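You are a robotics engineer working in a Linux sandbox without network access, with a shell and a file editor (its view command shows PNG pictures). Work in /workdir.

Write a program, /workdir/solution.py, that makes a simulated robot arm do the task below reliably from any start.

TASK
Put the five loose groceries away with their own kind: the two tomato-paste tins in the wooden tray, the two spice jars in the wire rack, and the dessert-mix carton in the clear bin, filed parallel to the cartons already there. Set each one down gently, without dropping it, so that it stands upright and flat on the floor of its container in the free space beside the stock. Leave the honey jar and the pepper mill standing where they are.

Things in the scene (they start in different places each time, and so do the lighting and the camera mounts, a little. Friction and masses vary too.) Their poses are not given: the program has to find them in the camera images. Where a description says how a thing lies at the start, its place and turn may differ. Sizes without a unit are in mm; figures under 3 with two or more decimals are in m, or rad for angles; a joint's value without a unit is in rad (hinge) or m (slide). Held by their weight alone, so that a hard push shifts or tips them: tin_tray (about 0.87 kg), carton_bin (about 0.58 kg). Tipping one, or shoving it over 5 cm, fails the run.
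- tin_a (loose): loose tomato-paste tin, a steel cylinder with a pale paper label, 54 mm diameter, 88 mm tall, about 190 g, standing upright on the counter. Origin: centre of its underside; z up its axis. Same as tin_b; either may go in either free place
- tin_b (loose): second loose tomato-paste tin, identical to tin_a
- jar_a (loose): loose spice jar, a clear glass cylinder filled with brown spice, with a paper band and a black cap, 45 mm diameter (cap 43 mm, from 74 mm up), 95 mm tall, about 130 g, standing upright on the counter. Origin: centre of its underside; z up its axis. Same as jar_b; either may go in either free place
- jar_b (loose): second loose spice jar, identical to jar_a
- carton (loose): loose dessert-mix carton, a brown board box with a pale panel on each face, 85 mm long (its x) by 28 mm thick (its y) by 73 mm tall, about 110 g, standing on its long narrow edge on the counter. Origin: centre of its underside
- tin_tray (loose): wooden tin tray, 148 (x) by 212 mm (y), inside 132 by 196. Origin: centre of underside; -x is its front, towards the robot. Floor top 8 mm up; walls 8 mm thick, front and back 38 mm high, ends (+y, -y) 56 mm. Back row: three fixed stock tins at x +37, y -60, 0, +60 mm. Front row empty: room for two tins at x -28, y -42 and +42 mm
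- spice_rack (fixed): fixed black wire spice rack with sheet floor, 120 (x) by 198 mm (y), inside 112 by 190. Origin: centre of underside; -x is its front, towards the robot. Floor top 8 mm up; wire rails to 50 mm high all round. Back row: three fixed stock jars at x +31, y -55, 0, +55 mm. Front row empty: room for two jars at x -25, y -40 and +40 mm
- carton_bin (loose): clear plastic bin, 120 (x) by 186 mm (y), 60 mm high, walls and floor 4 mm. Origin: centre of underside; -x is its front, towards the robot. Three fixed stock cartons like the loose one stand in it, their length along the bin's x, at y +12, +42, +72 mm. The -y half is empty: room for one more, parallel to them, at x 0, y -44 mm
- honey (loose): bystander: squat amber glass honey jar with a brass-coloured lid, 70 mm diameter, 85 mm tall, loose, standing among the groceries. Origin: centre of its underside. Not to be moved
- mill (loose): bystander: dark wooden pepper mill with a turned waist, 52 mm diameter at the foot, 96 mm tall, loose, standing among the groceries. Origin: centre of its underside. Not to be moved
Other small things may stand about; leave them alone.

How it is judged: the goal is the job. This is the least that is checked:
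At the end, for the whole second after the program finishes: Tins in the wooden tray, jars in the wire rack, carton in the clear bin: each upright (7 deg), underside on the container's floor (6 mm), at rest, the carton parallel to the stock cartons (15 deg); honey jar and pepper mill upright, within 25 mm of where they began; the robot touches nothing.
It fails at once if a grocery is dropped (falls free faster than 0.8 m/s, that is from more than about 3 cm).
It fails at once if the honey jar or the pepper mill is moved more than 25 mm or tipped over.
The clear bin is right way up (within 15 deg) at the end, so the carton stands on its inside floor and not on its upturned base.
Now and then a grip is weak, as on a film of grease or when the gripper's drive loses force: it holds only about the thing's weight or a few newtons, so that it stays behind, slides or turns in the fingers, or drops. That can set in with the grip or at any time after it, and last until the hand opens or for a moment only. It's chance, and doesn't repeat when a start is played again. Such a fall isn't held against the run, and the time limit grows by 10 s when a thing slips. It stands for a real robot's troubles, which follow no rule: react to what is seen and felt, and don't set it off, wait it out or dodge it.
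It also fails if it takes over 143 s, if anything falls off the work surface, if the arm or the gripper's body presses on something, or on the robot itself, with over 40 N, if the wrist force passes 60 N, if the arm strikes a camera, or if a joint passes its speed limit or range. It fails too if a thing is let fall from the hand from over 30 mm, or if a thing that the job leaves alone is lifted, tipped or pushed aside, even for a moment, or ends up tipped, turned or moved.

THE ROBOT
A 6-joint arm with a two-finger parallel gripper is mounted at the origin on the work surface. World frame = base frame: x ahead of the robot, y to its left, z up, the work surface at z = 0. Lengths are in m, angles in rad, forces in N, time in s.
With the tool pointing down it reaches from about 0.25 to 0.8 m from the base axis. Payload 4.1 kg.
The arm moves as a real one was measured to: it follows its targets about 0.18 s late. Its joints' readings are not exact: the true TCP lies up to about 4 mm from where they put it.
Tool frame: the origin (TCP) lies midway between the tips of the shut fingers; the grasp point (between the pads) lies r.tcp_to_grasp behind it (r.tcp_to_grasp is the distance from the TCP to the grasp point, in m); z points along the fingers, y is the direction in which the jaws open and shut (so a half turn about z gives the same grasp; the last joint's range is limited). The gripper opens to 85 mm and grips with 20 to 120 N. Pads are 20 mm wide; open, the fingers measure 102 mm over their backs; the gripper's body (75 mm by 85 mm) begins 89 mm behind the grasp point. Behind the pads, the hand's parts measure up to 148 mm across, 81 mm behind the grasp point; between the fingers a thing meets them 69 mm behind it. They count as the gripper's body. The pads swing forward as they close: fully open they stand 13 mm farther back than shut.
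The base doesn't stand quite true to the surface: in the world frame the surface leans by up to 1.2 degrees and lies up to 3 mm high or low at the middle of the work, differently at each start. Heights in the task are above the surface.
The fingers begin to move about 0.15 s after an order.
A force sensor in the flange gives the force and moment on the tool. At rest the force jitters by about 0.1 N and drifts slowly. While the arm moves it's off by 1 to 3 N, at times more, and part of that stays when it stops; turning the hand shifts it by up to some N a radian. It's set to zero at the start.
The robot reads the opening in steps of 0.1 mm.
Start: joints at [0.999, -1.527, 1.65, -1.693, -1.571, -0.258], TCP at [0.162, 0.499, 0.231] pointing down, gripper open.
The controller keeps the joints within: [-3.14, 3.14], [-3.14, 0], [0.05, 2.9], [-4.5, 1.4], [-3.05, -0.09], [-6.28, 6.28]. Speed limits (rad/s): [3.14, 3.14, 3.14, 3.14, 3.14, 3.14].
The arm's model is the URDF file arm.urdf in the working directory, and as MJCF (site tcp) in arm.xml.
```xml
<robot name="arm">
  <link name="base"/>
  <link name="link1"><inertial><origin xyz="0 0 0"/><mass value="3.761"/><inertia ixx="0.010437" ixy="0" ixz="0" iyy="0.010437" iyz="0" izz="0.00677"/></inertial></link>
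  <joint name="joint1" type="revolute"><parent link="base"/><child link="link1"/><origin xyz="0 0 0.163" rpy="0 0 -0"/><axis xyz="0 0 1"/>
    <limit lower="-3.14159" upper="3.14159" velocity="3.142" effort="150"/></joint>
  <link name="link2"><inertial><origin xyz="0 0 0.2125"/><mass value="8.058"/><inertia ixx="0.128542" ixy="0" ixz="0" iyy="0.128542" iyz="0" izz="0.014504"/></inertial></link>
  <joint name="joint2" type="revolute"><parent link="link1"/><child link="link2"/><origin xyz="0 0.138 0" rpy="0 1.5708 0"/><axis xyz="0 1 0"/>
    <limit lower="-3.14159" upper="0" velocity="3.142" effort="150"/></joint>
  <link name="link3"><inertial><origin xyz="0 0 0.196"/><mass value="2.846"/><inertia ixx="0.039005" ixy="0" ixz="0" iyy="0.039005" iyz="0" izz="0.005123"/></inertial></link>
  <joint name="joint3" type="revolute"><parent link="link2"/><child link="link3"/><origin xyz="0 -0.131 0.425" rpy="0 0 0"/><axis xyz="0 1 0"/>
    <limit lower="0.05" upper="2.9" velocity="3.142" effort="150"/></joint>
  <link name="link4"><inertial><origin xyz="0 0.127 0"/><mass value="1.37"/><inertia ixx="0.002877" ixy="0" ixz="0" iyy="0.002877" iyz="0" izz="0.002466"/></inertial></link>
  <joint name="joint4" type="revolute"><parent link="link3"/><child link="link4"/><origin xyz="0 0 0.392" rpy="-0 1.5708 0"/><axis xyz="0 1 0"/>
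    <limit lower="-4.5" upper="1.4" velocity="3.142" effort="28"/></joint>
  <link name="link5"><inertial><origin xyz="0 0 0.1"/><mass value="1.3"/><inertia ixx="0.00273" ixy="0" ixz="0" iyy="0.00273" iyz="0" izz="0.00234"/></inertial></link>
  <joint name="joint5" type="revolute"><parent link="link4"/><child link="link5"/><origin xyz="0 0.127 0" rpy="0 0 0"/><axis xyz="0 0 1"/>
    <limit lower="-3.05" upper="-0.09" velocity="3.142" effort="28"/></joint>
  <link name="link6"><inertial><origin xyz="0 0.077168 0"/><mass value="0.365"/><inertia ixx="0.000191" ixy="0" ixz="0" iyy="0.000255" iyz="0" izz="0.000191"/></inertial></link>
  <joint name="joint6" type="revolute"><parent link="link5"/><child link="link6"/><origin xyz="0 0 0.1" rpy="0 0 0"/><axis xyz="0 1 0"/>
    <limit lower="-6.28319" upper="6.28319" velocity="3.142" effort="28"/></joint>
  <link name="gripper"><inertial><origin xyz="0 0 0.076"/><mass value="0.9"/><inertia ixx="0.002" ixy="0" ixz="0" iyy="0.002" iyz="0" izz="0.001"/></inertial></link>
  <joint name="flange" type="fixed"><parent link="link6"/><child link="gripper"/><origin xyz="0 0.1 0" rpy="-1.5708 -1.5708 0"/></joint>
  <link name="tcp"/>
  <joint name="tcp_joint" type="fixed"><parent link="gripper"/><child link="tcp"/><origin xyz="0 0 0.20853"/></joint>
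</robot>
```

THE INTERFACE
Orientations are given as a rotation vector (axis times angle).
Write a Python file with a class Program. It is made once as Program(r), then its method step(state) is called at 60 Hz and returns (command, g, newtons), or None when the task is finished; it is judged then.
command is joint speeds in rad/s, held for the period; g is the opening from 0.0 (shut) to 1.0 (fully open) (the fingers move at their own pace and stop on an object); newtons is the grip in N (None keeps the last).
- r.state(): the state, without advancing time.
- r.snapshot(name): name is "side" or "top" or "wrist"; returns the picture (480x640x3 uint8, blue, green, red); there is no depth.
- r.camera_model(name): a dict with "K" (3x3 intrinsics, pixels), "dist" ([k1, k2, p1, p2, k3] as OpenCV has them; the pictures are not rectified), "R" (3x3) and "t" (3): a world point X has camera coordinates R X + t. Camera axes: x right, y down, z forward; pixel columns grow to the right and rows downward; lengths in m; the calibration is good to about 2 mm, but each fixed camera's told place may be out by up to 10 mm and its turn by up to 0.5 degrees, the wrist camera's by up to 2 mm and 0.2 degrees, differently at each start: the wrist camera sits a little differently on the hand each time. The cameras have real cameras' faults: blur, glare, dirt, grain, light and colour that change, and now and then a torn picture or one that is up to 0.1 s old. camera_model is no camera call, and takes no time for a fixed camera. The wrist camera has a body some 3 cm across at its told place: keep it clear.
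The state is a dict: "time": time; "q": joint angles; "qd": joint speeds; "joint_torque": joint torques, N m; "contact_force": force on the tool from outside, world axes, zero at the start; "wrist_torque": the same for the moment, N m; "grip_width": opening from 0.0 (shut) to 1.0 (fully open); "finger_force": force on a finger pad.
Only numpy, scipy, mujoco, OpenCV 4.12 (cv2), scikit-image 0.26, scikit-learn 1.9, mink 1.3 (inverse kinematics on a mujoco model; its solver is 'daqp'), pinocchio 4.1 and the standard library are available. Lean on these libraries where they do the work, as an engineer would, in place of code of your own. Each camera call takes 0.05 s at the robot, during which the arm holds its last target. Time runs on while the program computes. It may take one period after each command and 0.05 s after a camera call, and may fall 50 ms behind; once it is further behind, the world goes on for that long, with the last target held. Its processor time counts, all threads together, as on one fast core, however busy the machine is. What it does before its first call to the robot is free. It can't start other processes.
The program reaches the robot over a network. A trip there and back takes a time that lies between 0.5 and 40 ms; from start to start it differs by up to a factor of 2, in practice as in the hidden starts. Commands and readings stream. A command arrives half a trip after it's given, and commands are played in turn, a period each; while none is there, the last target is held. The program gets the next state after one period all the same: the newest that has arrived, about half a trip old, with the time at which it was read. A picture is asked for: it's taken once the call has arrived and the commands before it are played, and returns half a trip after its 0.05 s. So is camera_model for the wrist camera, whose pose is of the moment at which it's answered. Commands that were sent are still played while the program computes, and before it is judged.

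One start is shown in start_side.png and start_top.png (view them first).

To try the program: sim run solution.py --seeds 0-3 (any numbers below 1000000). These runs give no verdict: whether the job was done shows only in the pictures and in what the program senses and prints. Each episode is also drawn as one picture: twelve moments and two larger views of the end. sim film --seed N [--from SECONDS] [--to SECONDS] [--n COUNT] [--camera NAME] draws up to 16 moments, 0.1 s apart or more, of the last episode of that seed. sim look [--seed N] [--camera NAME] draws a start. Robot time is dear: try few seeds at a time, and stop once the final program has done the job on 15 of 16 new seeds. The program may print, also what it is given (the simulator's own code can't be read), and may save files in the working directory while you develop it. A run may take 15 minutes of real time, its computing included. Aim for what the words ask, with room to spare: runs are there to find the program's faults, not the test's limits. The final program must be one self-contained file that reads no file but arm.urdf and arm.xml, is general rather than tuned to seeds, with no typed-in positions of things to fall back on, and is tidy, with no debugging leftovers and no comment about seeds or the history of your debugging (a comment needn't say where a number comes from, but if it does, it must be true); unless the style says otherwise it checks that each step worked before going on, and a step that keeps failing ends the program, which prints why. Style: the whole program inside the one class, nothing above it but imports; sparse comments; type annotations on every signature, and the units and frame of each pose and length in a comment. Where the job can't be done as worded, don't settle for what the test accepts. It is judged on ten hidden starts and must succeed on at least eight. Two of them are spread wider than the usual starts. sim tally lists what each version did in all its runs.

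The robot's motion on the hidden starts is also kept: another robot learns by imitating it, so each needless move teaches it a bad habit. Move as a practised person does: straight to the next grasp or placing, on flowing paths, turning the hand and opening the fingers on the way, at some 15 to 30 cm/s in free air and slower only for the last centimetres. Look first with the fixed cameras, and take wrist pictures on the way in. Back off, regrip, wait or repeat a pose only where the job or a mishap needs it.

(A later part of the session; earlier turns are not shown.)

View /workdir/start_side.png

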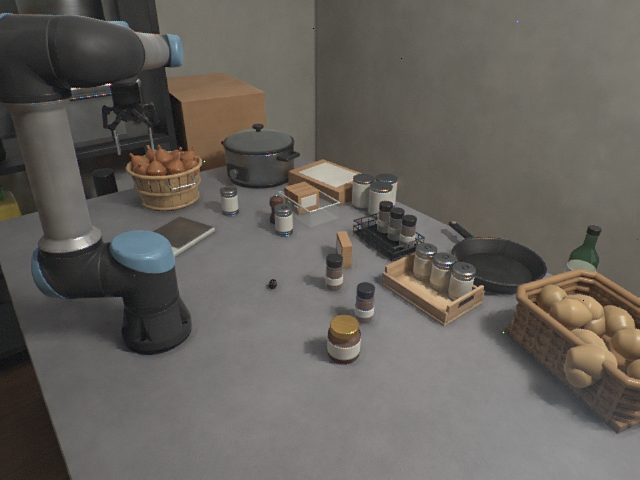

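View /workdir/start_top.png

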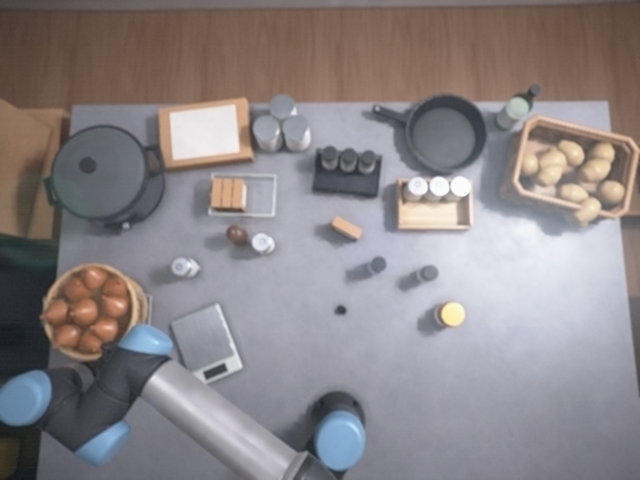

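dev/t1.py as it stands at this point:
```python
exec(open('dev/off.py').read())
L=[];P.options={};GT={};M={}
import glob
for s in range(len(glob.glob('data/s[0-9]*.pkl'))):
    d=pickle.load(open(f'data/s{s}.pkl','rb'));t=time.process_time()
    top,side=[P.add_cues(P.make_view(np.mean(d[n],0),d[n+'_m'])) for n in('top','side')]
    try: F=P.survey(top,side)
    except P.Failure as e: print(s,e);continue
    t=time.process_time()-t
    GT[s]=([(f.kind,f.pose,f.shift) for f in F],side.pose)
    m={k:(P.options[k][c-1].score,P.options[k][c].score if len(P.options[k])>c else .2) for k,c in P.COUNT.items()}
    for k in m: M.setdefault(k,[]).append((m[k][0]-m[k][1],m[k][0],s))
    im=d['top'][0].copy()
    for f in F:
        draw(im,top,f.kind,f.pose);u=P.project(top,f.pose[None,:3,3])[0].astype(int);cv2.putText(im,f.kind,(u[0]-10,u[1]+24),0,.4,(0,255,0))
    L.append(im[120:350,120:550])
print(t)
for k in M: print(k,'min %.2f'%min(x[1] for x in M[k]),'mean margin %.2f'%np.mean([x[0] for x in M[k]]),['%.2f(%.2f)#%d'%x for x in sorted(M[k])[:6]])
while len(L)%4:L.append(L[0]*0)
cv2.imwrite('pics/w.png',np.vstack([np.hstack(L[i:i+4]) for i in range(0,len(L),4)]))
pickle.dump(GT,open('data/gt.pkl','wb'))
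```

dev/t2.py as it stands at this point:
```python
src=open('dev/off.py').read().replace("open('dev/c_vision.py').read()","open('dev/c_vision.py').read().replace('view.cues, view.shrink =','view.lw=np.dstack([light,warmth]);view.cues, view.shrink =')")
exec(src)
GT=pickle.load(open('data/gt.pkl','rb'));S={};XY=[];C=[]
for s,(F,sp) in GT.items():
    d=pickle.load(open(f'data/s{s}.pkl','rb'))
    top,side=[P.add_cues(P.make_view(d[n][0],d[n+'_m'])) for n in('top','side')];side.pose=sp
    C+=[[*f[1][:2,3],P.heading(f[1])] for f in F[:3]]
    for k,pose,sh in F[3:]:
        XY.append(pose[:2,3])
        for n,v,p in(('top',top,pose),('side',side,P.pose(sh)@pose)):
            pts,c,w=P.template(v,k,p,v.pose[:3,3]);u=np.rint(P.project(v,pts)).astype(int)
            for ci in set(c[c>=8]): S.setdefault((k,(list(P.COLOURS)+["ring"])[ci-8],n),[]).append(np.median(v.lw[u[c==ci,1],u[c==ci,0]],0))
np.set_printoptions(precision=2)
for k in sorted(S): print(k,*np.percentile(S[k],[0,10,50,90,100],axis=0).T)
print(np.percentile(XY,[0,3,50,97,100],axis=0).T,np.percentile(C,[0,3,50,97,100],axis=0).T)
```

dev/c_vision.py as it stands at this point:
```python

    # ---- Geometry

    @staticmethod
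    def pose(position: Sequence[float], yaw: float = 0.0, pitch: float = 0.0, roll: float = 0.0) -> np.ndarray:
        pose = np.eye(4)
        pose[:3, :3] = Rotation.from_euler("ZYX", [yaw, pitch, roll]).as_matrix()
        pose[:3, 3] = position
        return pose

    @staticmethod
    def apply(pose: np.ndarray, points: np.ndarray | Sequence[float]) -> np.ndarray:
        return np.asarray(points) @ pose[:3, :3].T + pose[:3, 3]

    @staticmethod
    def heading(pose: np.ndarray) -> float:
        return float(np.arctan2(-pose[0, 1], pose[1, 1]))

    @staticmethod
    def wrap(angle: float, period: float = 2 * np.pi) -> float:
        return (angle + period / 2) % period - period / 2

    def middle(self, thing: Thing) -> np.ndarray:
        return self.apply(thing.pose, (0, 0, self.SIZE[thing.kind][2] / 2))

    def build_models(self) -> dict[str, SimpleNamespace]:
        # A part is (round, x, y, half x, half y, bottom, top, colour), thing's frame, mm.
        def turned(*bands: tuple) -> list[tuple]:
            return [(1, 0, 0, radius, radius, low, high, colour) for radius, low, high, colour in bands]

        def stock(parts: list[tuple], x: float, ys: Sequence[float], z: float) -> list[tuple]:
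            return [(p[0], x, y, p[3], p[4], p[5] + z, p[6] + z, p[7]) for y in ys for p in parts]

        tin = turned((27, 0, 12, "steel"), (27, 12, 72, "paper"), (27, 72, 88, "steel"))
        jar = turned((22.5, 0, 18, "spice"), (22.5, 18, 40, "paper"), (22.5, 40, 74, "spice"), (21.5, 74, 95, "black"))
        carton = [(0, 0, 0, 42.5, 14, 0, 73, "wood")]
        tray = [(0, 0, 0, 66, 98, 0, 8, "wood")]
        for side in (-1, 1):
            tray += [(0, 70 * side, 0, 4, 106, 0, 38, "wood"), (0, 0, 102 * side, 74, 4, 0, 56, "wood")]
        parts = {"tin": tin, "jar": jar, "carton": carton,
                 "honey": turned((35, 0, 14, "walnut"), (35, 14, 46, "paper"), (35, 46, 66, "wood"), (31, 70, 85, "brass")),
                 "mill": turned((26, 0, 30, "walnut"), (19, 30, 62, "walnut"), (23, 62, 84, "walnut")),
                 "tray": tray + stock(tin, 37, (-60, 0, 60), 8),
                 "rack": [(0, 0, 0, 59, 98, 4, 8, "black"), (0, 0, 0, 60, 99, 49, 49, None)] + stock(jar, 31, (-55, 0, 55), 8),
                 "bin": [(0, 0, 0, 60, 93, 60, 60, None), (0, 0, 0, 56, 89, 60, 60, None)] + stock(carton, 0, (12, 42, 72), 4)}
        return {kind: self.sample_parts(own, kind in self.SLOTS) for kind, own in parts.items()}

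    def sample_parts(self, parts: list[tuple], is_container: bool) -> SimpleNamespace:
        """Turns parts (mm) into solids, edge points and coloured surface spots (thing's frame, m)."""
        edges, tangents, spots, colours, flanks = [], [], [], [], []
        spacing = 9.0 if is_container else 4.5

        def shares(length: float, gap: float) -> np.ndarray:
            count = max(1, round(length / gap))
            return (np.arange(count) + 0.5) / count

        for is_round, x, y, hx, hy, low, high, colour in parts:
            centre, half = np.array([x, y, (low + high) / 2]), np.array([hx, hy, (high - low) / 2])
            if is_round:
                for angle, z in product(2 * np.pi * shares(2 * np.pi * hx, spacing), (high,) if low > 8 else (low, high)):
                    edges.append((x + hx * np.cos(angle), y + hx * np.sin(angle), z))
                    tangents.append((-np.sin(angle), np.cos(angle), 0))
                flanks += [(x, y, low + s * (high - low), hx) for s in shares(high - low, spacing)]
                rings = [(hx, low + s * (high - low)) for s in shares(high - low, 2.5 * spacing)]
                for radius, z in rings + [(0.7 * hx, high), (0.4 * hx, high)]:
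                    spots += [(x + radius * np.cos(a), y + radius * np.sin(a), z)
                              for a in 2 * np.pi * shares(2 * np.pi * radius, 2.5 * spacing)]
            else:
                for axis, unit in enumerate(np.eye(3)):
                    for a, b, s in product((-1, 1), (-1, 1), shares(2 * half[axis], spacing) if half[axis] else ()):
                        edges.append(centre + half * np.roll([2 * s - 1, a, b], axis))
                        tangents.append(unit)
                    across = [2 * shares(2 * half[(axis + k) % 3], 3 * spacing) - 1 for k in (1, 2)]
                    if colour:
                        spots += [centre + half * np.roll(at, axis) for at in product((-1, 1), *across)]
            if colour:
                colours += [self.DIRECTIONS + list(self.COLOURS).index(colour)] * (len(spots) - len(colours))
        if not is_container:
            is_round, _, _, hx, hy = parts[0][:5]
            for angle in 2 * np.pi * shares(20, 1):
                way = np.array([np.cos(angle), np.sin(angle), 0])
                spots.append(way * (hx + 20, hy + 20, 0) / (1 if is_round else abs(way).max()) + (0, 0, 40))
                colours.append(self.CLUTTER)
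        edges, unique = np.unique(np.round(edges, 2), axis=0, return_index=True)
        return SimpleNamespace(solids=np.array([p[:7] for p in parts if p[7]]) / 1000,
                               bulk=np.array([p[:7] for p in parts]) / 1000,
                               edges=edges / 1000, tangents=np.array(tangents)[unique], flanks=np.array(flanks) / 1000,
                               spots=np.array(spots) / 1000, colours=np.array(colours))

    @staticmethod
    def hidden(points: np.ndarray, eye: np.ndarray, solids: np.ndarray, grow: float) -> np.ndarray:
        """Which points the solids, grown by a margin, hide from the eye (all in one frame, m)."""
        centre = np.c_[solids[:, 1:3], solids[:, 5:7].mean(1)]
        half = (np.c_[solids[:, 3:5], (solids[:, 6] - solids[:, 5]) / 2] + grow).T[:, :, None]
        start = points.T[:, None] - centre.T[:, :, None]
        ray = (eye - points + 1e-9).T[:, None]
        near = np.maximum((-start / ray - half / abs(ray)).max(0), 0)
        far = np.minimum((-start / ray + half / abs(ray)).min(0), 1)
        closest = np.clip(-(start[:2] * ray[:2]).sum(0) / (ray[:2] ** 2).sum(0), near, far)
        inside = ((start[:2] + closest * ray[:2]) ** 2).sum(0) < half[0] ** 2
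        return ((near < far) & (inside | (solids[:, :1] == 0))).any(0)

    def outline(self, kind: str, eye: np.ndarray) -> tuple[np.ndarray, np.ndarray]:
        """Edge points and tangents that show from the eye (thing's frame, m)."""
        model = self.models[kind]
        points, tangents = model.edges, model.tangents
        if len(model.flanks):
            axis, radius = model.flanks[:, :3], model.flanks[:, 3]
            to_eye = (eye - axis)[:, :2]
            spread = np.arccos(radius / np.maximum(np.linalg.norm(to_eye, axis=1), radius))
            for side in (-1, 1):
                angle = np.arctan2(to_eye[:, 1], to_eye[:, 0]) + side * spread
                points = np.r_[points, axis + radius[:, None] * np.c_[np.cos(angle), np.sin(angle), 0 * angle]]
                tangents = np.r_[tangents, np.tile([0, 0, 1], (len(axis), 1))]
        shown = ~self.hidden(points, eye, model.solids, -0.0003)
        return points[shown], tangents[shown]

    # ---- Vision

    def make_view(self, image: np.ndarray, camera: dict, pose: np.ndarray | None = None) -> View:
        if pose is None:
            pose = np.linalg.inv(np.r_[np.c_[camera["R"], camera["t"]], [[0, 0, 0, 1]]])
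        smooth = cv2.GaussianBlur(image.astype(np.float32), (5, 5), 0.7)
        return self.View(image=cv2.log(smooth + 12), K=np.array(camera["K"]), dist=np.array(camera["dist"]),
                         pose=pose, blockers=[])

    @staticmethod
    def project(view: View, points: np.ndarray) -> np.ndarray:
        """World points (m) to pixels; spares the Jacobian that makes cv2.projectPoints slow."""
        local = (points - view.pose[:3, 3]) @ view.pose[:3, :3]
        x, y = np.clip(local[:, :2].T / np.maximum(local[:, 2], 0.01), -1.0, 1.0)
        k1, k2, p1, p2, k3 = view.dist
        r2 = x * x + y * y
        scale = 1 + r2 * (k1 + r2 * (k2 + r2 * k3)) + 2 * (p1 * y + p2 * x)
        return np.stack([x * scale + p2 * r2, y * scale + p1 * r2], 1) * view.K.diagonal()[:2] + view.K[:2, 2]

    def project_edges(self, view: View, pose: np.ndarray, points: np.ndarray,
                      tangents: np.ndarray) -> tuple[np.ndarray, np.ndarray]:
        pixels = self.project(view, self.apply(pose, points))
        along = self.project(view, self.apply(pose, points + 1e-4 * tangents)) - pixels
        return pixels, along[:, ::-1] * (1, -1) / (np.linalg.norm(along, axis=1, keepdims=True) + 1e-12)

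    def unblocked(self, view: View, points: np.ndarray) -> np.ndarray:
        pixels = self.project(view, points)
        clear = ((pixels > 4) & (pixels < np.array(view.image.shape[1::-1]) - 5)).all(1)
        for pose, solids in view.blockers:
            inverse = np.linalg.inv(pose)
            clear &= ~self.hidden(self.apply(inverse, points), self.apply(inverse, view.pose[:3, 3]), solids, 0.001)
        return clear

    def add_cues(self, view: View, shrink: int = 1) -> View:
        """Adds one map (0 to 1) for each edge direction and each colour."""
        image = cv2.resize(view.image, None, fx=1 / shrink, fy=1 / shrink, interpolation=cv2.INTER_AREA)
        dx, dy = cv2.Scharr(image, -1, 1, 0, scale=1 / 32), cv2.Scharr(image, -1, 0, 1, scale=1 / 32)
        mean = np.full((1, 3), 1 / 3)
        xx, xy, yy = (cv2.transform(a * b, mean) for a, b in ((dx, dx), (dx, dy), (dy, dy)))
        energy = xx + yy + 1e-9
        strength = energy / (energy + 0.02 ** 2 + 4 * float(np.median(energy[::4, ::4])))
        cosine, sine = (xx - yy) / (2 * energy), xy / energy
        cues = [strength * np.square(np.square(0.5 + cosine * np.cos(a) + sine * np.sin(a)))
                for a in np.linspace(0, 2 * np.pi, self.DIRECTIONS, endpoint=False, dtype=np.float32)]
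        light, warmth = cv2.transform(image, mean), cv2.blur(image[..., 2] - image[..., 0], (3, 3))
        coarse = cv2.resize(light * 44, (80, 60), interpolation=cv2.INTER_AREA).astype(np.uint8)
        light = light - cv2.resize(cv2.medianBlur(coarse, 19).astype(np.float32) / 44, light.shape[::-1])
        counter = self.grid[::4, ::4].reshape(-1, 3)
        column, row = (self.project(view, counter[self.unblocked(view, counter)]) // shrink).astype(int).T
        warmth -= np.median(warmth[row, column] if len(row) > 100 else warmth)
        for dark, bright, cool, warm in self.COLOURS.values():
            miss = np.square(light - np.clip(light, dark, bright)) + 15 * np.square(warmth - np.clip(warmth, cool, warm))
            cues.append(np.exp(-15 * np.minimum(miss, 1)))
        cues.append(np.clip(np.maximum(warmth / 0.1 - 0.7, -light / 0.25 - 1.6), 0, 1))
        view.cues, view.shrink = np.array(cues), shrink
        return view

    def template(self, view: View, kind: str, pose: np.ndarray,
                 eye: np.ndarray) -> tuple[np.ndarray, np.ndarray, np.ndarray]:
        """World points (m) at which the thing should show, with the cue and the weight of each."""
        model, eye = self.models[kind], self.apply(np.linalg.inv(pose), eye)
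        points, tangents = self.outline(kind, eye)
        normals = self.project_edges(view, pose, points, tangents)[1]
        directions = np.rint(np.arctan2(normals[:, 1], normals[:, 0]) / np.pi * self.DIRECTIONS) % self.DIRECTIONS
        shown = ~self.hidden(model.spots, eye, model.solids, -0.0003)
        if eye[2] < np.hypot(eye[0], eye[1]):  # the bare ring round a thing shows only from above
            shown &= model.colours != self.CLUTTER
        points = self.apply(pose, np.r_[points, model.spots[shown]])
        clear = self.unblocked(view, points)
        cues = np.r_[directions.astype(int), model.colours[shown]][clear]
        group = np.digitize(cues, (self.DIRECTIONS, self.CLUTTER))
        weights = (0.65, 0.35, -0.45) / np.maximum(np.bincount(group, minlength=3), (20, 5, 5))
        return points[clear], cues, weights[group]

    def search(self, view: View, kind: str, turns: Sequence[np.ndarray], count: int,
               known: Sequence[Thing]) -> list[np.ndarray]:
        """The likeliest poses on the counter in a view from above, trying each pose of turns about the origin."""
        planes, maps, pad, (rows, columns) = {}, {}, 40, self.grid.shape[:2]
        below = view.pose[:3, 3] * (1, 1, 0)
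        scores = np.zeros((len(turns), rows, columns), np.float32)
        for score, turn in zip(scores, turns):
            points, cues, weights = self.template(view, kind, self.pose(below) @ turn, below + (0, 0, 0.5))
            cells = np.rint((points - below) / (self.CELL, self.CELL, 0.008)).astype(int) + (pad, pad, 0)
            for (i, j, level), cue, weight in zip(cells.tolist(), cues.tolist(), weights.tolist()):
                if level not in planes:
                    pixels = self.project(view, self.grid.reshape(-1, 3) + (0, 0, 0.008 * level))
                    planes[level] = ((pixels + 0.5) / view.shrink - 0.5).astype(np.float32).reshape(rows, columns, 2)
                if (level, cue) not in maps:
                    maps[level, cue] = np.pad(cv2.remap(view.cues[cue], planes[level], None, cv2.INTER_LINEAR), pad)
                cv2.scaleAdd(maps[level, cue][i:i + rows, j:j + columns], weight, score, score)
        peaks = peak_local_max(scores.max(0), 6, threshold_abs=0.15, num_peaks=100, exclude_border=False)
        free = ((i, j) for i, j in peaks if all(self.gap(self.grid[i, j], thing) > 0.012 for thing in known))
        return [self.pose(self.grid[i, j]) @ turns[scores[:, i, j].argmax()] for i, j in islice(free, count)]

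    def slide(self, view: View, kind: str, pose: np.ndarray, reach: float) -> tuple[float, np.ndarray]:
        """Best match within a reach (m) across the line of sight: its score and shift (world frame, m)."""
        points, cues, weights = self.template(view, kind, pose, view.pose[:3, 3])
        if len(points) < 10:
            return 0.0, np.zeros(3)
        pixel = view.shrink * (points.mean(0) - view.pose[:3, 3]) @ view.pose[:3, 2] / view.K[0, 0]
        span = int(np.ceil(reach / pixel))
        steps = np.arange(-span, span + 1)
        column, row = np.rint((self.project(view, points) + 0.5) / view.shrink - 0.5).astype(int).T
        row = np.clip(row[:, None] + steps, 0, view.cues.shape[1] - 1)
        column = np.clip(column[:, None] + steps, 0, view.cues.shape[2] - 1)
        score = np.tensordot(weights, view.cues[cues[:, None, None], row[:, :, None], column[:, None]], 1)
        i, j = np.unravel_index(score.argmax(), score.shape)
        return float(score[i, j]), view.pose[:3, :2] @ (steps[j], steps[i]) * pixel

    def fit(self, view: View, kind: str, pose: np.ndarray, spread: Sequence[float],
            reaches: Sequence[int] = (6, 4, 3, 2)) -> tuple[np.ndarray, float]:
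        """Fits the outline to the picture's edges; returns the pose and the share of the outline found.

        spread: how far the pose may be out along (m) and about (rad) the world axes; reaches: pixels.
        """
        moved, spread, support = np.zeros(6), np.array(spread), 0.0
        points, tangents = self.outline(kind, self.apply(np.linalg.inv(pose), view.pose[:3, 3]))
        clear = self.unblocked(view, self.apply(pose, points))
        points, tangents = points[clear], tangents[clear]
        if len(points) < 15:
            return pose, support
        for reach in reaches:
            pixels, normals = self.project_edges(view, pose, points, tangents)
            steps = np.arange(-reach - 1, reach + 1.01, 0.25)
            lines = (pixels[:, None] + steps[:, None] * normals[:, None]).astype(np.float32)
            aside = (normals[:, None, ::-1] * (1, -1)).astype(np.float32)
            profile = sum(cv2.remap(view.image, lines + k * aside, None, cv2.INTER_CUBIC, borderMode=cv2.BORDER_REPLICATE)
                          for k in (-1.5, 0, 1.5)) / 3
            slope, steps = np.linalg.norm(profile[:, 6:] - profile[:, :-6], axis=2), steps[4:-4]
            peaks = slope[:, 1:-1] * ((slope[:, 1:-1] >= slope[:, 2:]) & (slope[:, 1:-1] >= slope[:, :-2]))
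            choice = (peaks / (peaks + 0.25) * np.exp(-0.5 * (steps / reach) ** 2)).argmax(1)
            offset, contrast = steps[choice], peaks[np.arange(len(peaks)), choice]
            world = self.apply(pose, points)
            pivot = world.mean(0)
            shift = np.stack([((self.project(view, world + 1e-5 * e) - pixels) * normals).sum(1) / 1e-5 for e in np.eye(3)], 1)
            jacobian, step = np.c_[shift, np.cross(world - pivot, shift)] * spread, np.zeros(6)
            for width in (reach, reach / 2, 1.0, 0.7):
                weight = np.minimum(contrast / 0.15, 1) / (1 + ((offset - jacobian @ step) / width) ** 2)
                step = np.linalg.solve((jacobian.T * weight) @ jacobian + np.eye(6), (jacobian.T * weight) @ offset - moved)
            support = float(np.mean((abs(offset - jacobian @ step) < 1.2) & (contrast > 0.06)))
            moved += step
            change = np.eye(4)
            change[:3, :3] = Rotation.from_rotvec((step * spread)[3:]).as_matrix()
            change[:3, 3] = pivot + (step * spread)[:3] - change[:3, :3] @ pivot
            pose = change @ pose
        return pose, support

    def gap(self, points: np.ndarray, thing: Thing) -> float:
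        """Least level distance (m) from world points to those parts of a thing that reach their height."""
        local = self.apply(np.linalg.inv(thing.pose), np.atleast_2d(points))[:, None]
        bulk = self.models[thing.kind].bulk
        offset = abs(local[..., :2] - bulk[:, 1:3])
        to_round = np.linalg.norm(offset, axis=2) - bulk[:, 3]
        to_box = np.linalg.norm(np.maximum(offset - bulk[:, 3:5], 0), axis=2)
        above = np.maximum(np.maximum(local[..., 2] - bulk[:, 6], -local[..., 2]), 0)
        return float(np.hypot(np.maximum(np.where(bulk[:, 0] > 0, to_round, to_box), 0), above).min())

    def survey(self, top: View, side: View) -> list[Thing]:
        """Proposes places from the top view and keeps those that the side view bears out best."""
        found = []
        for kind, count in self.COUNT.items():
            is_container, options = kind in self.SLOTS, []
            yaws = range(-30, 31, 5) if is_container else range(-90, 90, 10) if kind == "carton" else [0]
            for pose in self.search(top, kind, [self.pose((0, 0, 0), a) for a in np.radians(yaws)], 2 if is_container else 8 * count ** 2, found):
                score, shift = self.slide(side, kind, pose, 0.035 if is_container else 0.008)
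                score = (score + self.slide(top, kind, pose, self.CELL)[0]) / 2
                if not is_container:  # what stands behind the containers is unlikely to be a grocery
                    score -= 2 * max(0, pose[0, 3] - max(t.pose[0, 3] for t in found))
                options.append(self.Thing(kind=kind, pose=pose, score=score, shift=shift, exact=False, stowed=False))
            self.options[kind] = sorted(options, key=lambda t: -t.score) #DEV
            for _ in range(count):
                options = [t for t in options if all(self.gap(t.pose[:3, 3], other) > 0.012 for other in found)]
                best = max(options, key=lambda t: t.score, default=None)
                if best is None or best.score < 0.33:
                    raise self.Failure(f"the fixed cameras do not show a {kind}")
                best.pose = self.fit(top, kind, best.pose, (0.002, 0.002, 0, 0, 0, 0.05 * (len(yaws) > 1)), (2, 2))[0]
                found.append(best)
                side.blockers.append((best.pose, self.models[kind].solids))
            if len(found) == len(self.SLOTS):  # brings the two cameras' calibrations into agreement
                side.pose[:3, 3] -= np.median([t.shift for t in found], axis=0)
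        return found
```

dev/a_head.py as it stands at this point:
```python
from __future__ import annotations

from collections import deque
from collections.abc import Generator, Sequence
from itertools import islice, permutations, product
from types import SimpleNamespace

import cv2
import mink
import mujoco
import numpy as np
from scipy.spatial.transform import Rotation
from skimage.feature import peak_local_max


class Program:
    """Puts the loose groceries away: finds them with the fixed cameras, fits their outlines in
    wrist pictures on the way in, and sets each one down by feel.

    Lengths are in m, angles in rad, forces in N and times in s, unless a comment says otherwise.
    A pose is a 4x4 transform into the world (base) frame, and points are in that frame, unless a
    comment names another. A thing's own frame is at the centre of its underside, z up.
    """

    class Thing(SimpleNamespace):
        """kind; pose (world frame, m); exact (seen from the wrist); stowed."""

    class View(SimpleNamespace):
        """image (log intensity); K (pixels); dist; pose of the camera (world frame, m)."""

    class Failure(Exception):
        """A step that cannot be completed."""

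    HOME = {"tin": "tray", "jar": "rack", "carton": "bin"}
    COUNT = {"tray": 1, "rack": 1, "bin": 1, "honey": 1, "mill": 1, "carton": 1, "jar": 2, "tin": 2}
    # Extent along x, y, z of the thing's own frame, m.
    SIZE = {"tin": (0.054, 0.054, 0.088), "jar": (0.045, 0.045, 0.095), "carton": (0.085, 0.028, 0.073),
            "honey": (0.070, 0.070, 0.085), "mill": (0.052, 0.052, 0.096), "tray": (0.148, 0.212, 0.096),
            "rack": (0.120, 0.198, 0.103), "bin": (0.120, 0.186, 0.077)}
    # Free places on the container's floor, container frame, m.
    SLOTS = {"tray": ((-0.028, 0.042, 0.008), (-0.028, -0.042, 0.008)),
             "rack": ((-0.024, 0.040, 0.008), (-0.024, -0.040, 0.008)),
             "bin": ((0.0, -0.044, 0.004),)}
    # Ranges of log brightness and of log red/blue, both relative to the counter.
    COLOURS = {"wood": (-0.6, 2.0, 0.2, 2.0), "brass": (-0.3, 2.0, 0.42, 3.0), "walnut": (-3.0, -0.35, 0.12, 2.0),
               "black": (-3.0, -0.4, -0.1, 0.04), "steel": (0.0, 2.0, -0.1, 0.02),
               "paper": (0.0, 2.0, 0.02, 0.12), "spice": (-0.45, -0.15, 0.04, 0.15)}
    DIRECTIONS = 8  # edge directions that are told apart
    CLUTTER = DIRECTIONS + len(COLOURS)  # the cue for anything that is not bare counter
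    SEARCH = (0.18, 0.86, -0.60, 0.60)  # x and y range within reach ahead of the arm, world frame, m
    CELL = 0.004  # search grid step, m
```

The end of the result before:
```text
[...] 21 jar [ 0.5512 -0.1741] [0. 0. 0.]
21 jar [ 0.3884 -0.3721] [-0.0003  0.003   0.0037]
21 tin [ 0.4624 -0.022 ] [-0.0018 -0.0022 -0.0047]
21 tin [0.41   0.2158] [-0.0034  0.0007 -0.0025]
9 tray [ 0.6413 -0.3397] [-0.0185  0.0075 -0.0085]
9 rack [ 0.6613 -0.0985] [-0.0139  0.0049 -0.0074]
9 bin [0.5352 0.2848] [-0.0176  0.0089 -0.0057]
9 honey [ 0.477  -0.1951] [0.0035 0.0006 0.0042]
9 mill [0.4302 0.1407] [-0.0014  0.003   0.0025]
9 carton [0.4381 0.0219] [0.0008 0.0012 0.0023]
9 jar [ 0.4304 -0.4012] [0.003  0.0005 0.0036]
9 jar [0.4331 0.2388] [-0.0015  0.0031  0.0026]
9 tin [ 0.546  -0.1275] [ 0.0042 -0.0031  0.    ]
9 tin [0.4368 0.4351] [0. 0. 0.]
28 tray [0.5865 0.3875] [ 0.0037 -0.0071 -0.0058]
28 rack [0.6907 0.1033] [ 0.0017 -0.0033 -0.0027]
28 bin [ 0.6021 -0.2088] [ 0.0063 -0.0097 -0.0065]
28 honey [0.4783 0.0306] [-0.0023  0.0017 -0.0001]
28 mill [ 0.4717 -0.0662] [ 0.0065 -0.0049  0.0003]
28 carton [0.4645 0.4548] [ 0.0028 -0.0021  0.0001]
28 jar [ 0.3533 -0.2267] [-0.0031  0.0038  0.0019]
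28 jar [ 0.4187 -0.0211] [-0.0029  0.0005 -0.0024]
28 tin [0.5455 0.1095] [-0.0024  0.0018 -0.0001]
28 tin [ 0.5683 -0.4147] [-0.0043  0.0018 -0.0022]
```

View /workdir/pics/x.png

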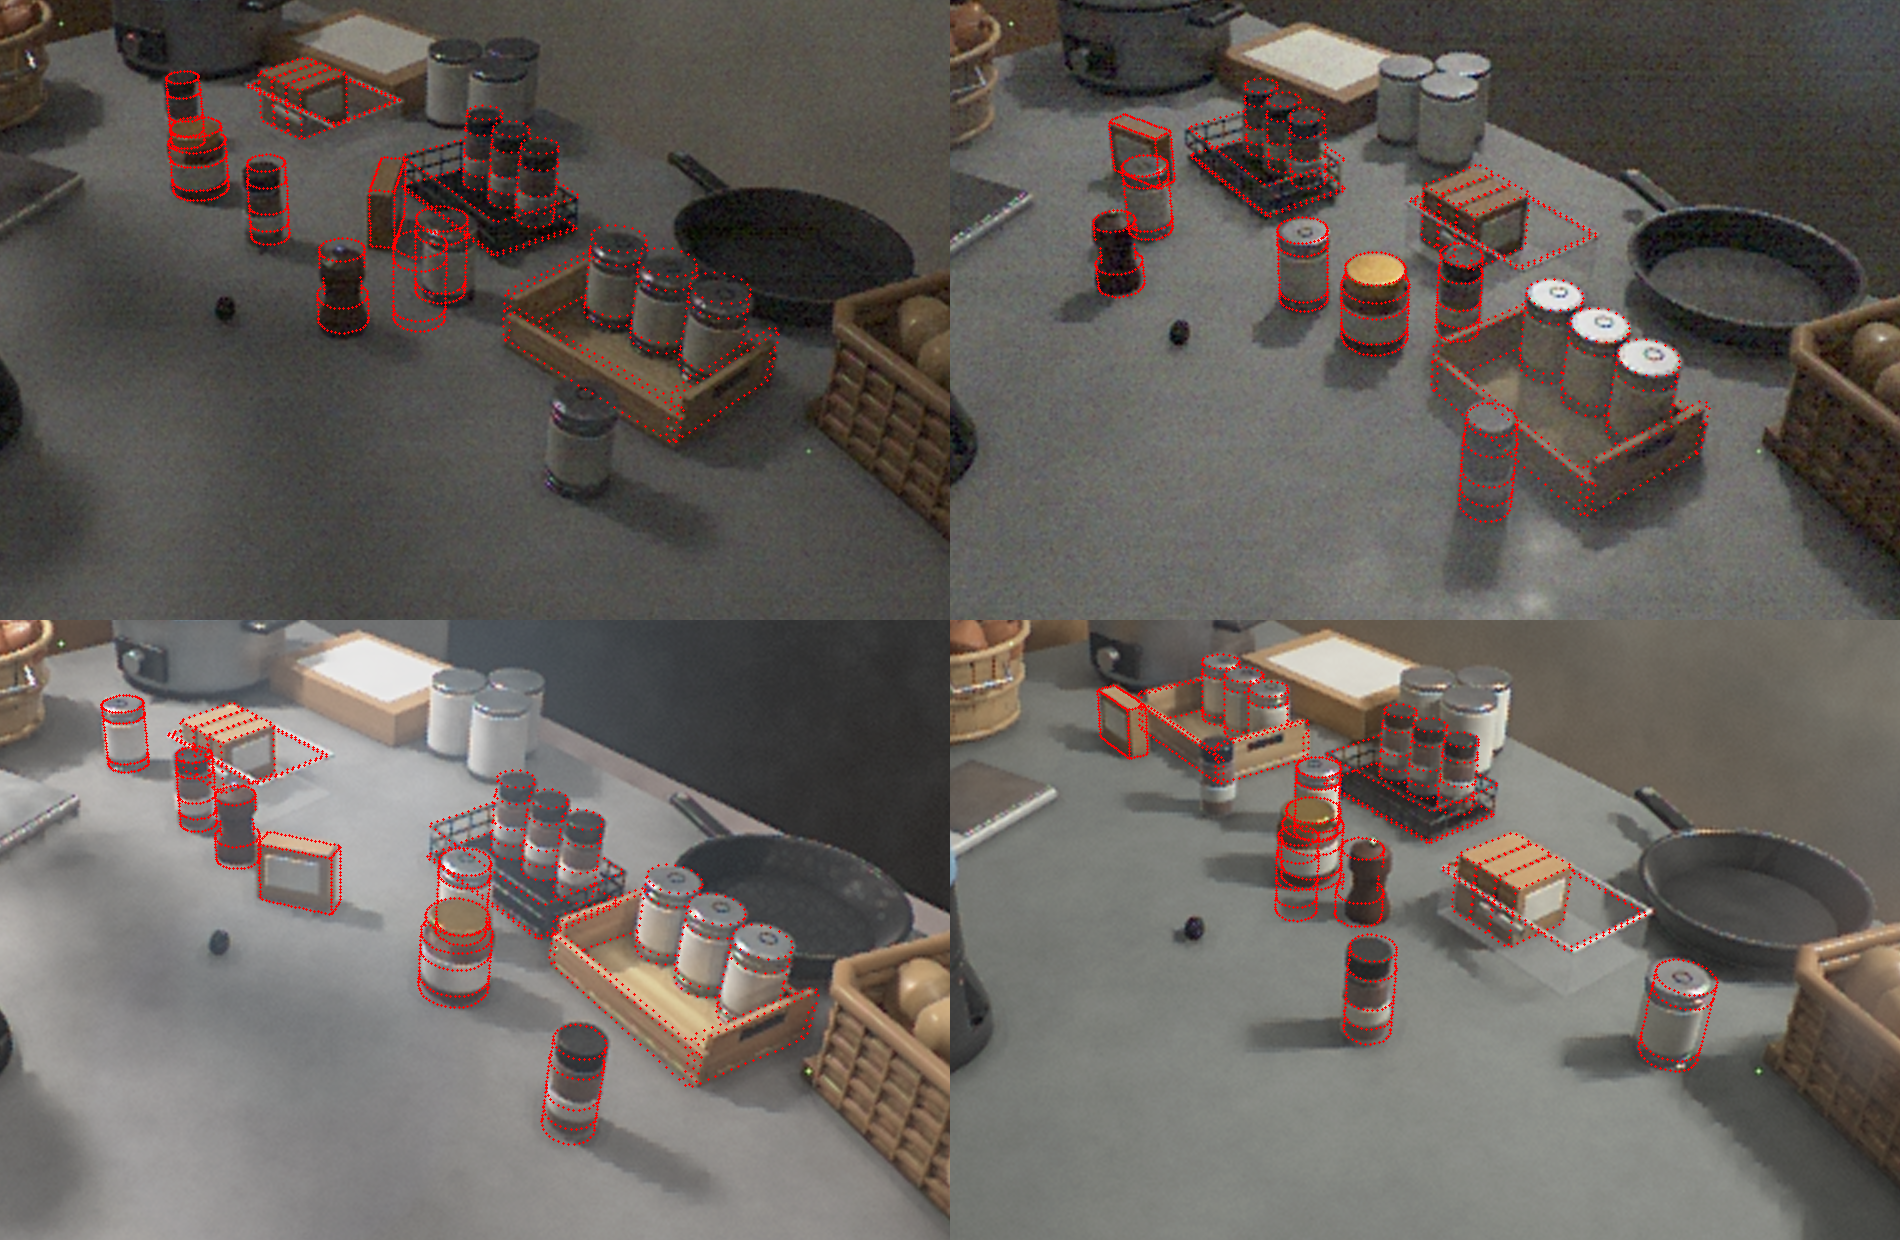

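```bash
cd /workdir; python3 - <<'E'
s=open('dev/c_vision.py').read()
i=s.index("    def slide");j=s.index("    def fit")
s=s[:i]+'''    def match(self, view: View, kind: str, pose: np.ndarray, shifts: np.ndarray) -> np.ndarray:
        """How well the thing matches the picture at each of a grid of small shifts (world frame, m)."""
        points, cues, weights = self.template(view, kind, pose, view.pose[:3, 3])
        if len(points) < 10:
            return np.zeros(shifts.shape[:2])
        centre = points.mean(0, keepdims=True)
        moves = self.project(view, centre + shifts.reshape(-1, 3)) - self.project(view, centre)
        _, rows, columns = view.cues.shape
        moves = np.rint(moves / view.shrink).astype(int) @ (1, columns)
        cells = np.rint((self.project(view, points) + 0.5) / view.shrink - 0.5).astype(int) @ (1, columns)
        values = view.cues.take((cues * rows * columns + cells)[:, None] + moves, mode="clip")
        return (weights.astype(np.float32) @ values).reshape(shifts.shape[:2])

    def explain(self, view: View, thing: Thing) -> None:
        """Mutes the part of the picture that a thing fills, so that nothing else is found in it."""
        hull = cv2.convexHull(np.rint(self.project(view, self.apply(thing.pose, self.models[thing.kind].edges))).astype(np.int32))
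        mask = cv2.fillConvexPoly(np.zeros(view.image.shape[:2], np.uint8), hull, 1)
        row, column = np.nonzero(cv2.dilate(mask, None))
        view.cues[:, row, column] *= 0.5
        view.blockers.append((thing.pose, self.models[thing.kind].solids))

'''+s[j:]
i=s.index("    def survey")
s=s[:i]+'''    def survey(self, top: View, side: View) -> list[Thing]:
        """Proposes places from the top view and keeps those that both views bear out best."""
        found = []
        for kind, count in self.COUNT.items():
            is_container, options = kind in self.SLOTS, []
            yaws = range(-30, 31, 5) if is_container else range(-90, 90, 10) if kind == "carton" else [0]
            turns = [self.pose((0, 0, 0), yaw) for yaw in np.radians(yaws)]
            shifts = self.around(0.051 if is_container else 0.021, 0.003)
            for pose in self.search(top, kind, turns, 3 if is_container else 7 * count ** 2, found):
                above, beside = self.match(top, kind, pose, shifts), self.match(side, kind, pose, shifts)
                score = (above + maximum_filter(beside, len(shifts) if is_container else 7)) / 2
                shift, side_shift = shifts.reshape(-1, 3)[[score.argmax(), beside.argmax()]]
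                # What stands behind all the containers is unlikely to be a grocery.
                behind = 0 if is_container else max(0, pose[0, 3] - max(t.pose[0, 3] for t in found))
                options.append(self.Thing(kind=kind, pose=self.pose(shift) @ pose, score=score.max() - 1.5 * behind,
                                          mismatch=side_shift - shift, exact=False, stowed=False))
            for _ in range(count):
                best = max(options, key=lambda t: t.score, default=None)
                if best is None or best.score < 0.22:
                    raise self.Failure(f"the fixed cameras do not show a {kind}")
                best.pose = self.fit(top, kind, best.pose, (0.002, 0.002, 0, 0, 0, 0.05 * (len(yaws) > 1)), (2, 2))[0]
                found.append(best)
                options = [t for t in options if self.gap(t.pose[:3, 3], best) > 0.03]
                if not is_container:
                    self.explain(top, best)
                    self.explain(side, best)
            self.options[kind] = (best.score, max([t.score for t in options] + [0.1])) #DEV
            if len(found) == len(self.SLOTS):  # the containers bring the two calibrations into agreement
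                side.pose[:3, 3] -= np.median([t.mismatch for t in found], axis=0)
                for view, container in product((top, side), found):
                    self.explain(view, container)
        return found
'''
s=s.replace('''    def middle(''','''    @staticmethod
    def around(reach: float, step: float) -> np.ndarray:
        """A square grid of level offsets (world frame, m)."""
        steps = np.arange(-reach, reach + step / 2, step)
        return np.stack(np.broadcast_arrays(steps[:, None], steps, 0.0), -1)

    def middle(''')
s=s.replace("if eye[2] < np.hypot(eye[0], eye[1]):","if view.pose[2, 2] > -0.8:")
open('dev/c_vision.py','w').write(s)
E
sed -i 's/^from scipy.spatial/from scipy.ndimage import maximum_filter\n&/' dev/a_head.py; sed -i 's/^    m={k.*/    m=P.options/' dev/t1.py; python3 dev/t1.py
python3 - <<'E'
exec(open('/workdir/dev/t2.py').read().split('GT=')[0])
d=pickle.load(open('data/s1.pkl','rb'));v=P.add_cues(P.make_view(d['top'][0],d['top_m']));print(v.lw[185,337],v.lw[300,337],v.lw[247,308],d['top'][0][247,308])
E
```

View /workdir/pics/w.png

```text
[0.1178 0.4942] [ 0.0093 -0.0003] [-0.0101  0.4701] [114 140 158]
Traceback (most recent call last):
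  File "/workdir/dev/t1.py", line 10, in <module>
    GT[s]=([(f.kind,f.pose,f.shift) for f in F],side.pose)
                           ^^^^^^^
AttributeError: 'Thing' object has no attribute 'shift'
```

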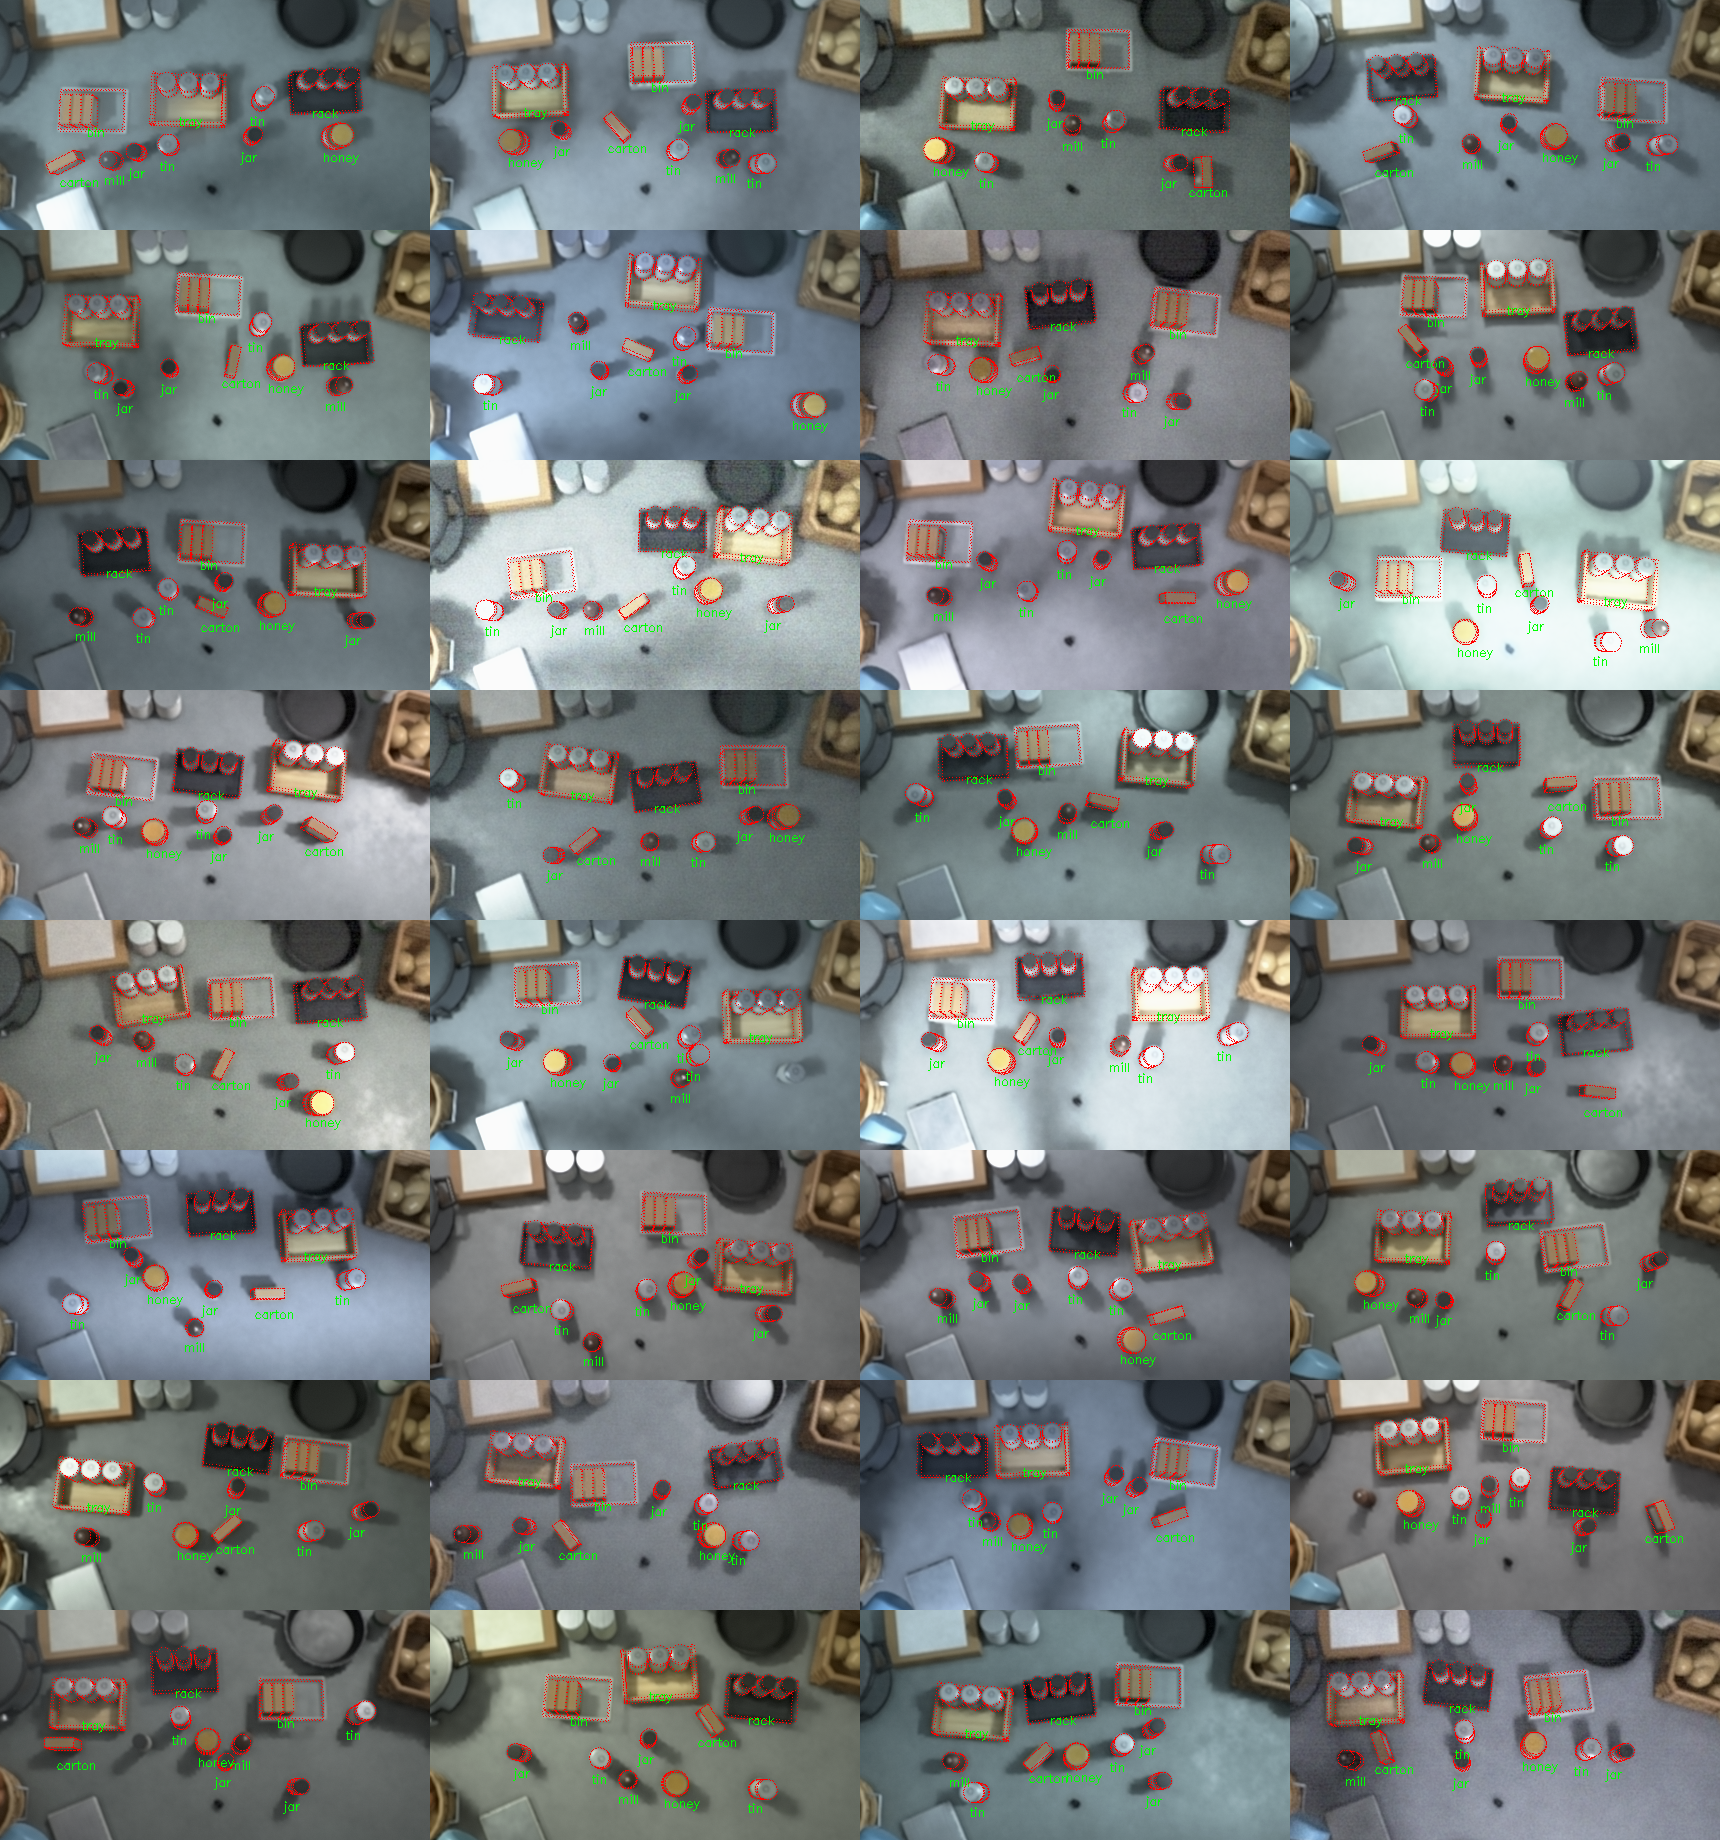

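```bash
cd /workdir; python3 - <<'E'
s=open('dev/c_vision.py').read()
s=s.replace('''                    spots += [(x + radius * np.cos(a), y + radius * np.sin(a), z)
                              for a in 2 * np.pi * shares(2 * np.pi * radius, 2.5 * spacing)]
''','''                    for angle in 2 * np.pi * shares(2 * np.pi * radius, 2.5 * spacing):
                        way = np.array([np.cos(angle), np.sin(angle), 0])
                        spots.append(((x, y, z) + radius * way, way if z < high else (0, 0, 1)))
''')
s=s.replace("spots += [centre + half * np.roll(at, axis) for","spots += [(centre + half * np.roll(at, axis), at[0] * unit) for")
s=s.replace("spots.append(way * (hx + 20, hy + 20, 0) / (1 if hx == hy else abs(way).max()) + (0, 0, 40))","spots.append((way * (hx + 20, hy + 20, 0) / (1 if hx == hy else abs(way).max()) + (0, 0, 40), (0, 0, 1)))")
s=s.replace("        edges, unique","        spots, facing = np.array(spots).swapaxes(0, 1)\n        edges, unique").replace("spots=np.array(spots) / 1000,","spots=spots / 1000, facing=facing,")
s=s.replace("shown = ~self.hidden(model.spots, eye, model.solids, -0.0003)","shown = model.facing @ eye > 0.55 * np.linalg.norm(eye)\n        shown[shown] = ~self.hidden(model.spots[shown], eye, model.solids, -0.0003)")
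open('dev/c_vision.py','w').write(s)
E
sed -i 's/f.shift/f.mismatch/' dev/t1.py; python3 dev/t1.py && python3 dev/t2.py
```

```text
2.357314102999993
tray min 0.46 mean margin 0.35 ['0.20(0.46)#6', '0.20(0.52)#17', '0.22(0.52)#27', '0.23(0.51)#31', '0.23(0.53)#1', '0.23(0.56)#20']
rack min 0.47 mean margin 0.46 ['0.16(0.52)#3', '0.23(0.55)#21', '0.24(0.47)#23', '0.36(0.59)#28', '0.37(0.66)#20', '0.40(0.50)#14']
bin min 0.42 mean margin 0.20 ['0.09(0.42)#9', '0.10(0.48)#8', '0.13(0.50)#4', '0.13(0.47)#21', '0.13(0.50)#14', '0.14(0.50)#20']
honey min 0.51 mean margin 0.34 ['0.27(0.51)#9', '0.28(0.56)#8', '0.29(0.55)#6', '0.29(0.59)#7', '0.29(0.54)#3', '0.29(0.58)#31']
mill min 0.47 mean margin 0.25 ['0.08(0.51)#29', '0.15(0.47)#9', '0.15(0.49)#0', '0.16(0.49)#11', '0.16(0.58)#27', '0.18(0.58)#16']
carton min 0.27 mean margin 0.20 ['0.03(0.52)#30', '0.03(0.27)#6', '0.06(0.49)#31', '0.08(0.45)#7', '0.09(0.45)#21', '0.10(0.56)#18']
jar min 0.43 mean margin 0.14 ['0.00(0.47)#27', '0.03(0.51)#14', '0.03(0.49)#15', '0.03(0.46)#28', '0.05(0.43)#21', '0.05(0.57)#2']
tin min 0.37 mean margin 0.14 ['0.00(0.37)#17', '0.04(0.45)#26', '0.05(0.48)#2', '0.06(0.47)#10', '0.09(0.49)#5', '0.09(0.51)#23']
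('carton', 'ring', 'top') [-0.21 -0.11  0.01  0.08  0.1 ] [-0.02  0.    0.01  0.02  0.07]
('carton', 'wood', 'side') [-0.62 -0.45 -0.11  0.07  0.16] [0.06 0.14 0.36 0.43 0.52]
('carton', 'wood', 'top') [-0.4  -0.09  0.03  0.17  0.21] [0.24 0.32 0.39 0.44 0.47]
('honey', 'brass', 'side') [-0.56 -0.45 -0.23  0.39  0.62] [0.14 0.3  0.6  0.67 0.72]
('honey', 'brass', 'top') [-0.16 -0.09  0.06  0.23  0.45] [0.33 0.54 0.66 0.71 0.73]
('honey', 'paper', 'side') [-0.34 -0.25  0.02  0.28  0.28] [0.01 0.02 0.04 0.09 0.11]
('honey', 'ring', 'top') [-0.11 -0.08 -0.01  0.08  0.11] [-0.   -0.    0.    0.02  0.02]
('honey', 'walnut', 'side') [-1.05 -0.92 -0.73 -0.56 -0.32] [0.02 0.09 0.21 0.28 0.38]
('honey', 'wood', 'side') [-0.71 -0.6  -0.26 -0.15 -0.04] [0.1  0.14 0.23 0.32 0.39]
('jar', 'black', 'side') [-0.95 -0.83 -0.63 -0.38  0.01] [-0.12 -0.04 -0.    0.05  0.17]
('jar', 'black', 'top') [-0.79 -0.7  -0.57 -0.38 -0.28] [-0.08 -0.02  0.    0.02  0.04]
('jar', 'paper', 'side') [-0.51 -0.26 -0.06  0.21  0.39] [-0.06  0.01  0.05  0.12  0.68]
('jar', 'ring', 'top') [-0.25 -0.12 -0.    0.07  0.13] [-0.05 -0.01 -0.    0.01  0.02]
('jar', 'spice', 'side') [-0.73 -0.58 -0.39 -0.2  -0.09] [-0.03  0.03  0.11  0.17  0.39]
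('mill', 'ring', 'top') [-0.17 -0.07  0.01  0.08  0.13] [-0.02 -0.    0.    0.01  0.02]
('mill', 'walnut', 'side') [-1.09 -0.95 -0.69 -0.49 -0.42] [-0.02  0.1   0.3   0.41  0.47]
('mill', 'walnut', 'top') [-0.79 -0.66 -0.51 -0.39 -0.26] [0.06 0.16 0.24 0.3  0.35]
('tin', 'paper', 'side') [-0.33 -0.24 -0.01  0.28  0.53] [-0.03  0.01  0.04  0.09  0.52]
('tin', 'ring', 'top') [-0.19 -0.1   0.01  0.07  0.14] [-0.03 -0.01 -0.    0.01  0.03]
('tin', 'steel', 'side') [-0.46 -0.35 -0.11  0.24  0.63] [-0.08 -0.06 -0.01  0.02  0.29]
('tin', 'steel', 'top') [-0.15  0.03  0.18  0.46  0.58] [-0.05 -0.03 -0.    0.03  0.19]
[[ 0.29  0.33  0.44  0.57  0.68]
 [-0.49 -0.45 -0.    0.42  0.55]] [[ 0.49  0.52  0.6   0.69  0.72]
 [-0.38 -0.36 -0.02  0.37  0.39]
 [-0.16 -0.15 -0.01  0.15  0.15]]
```

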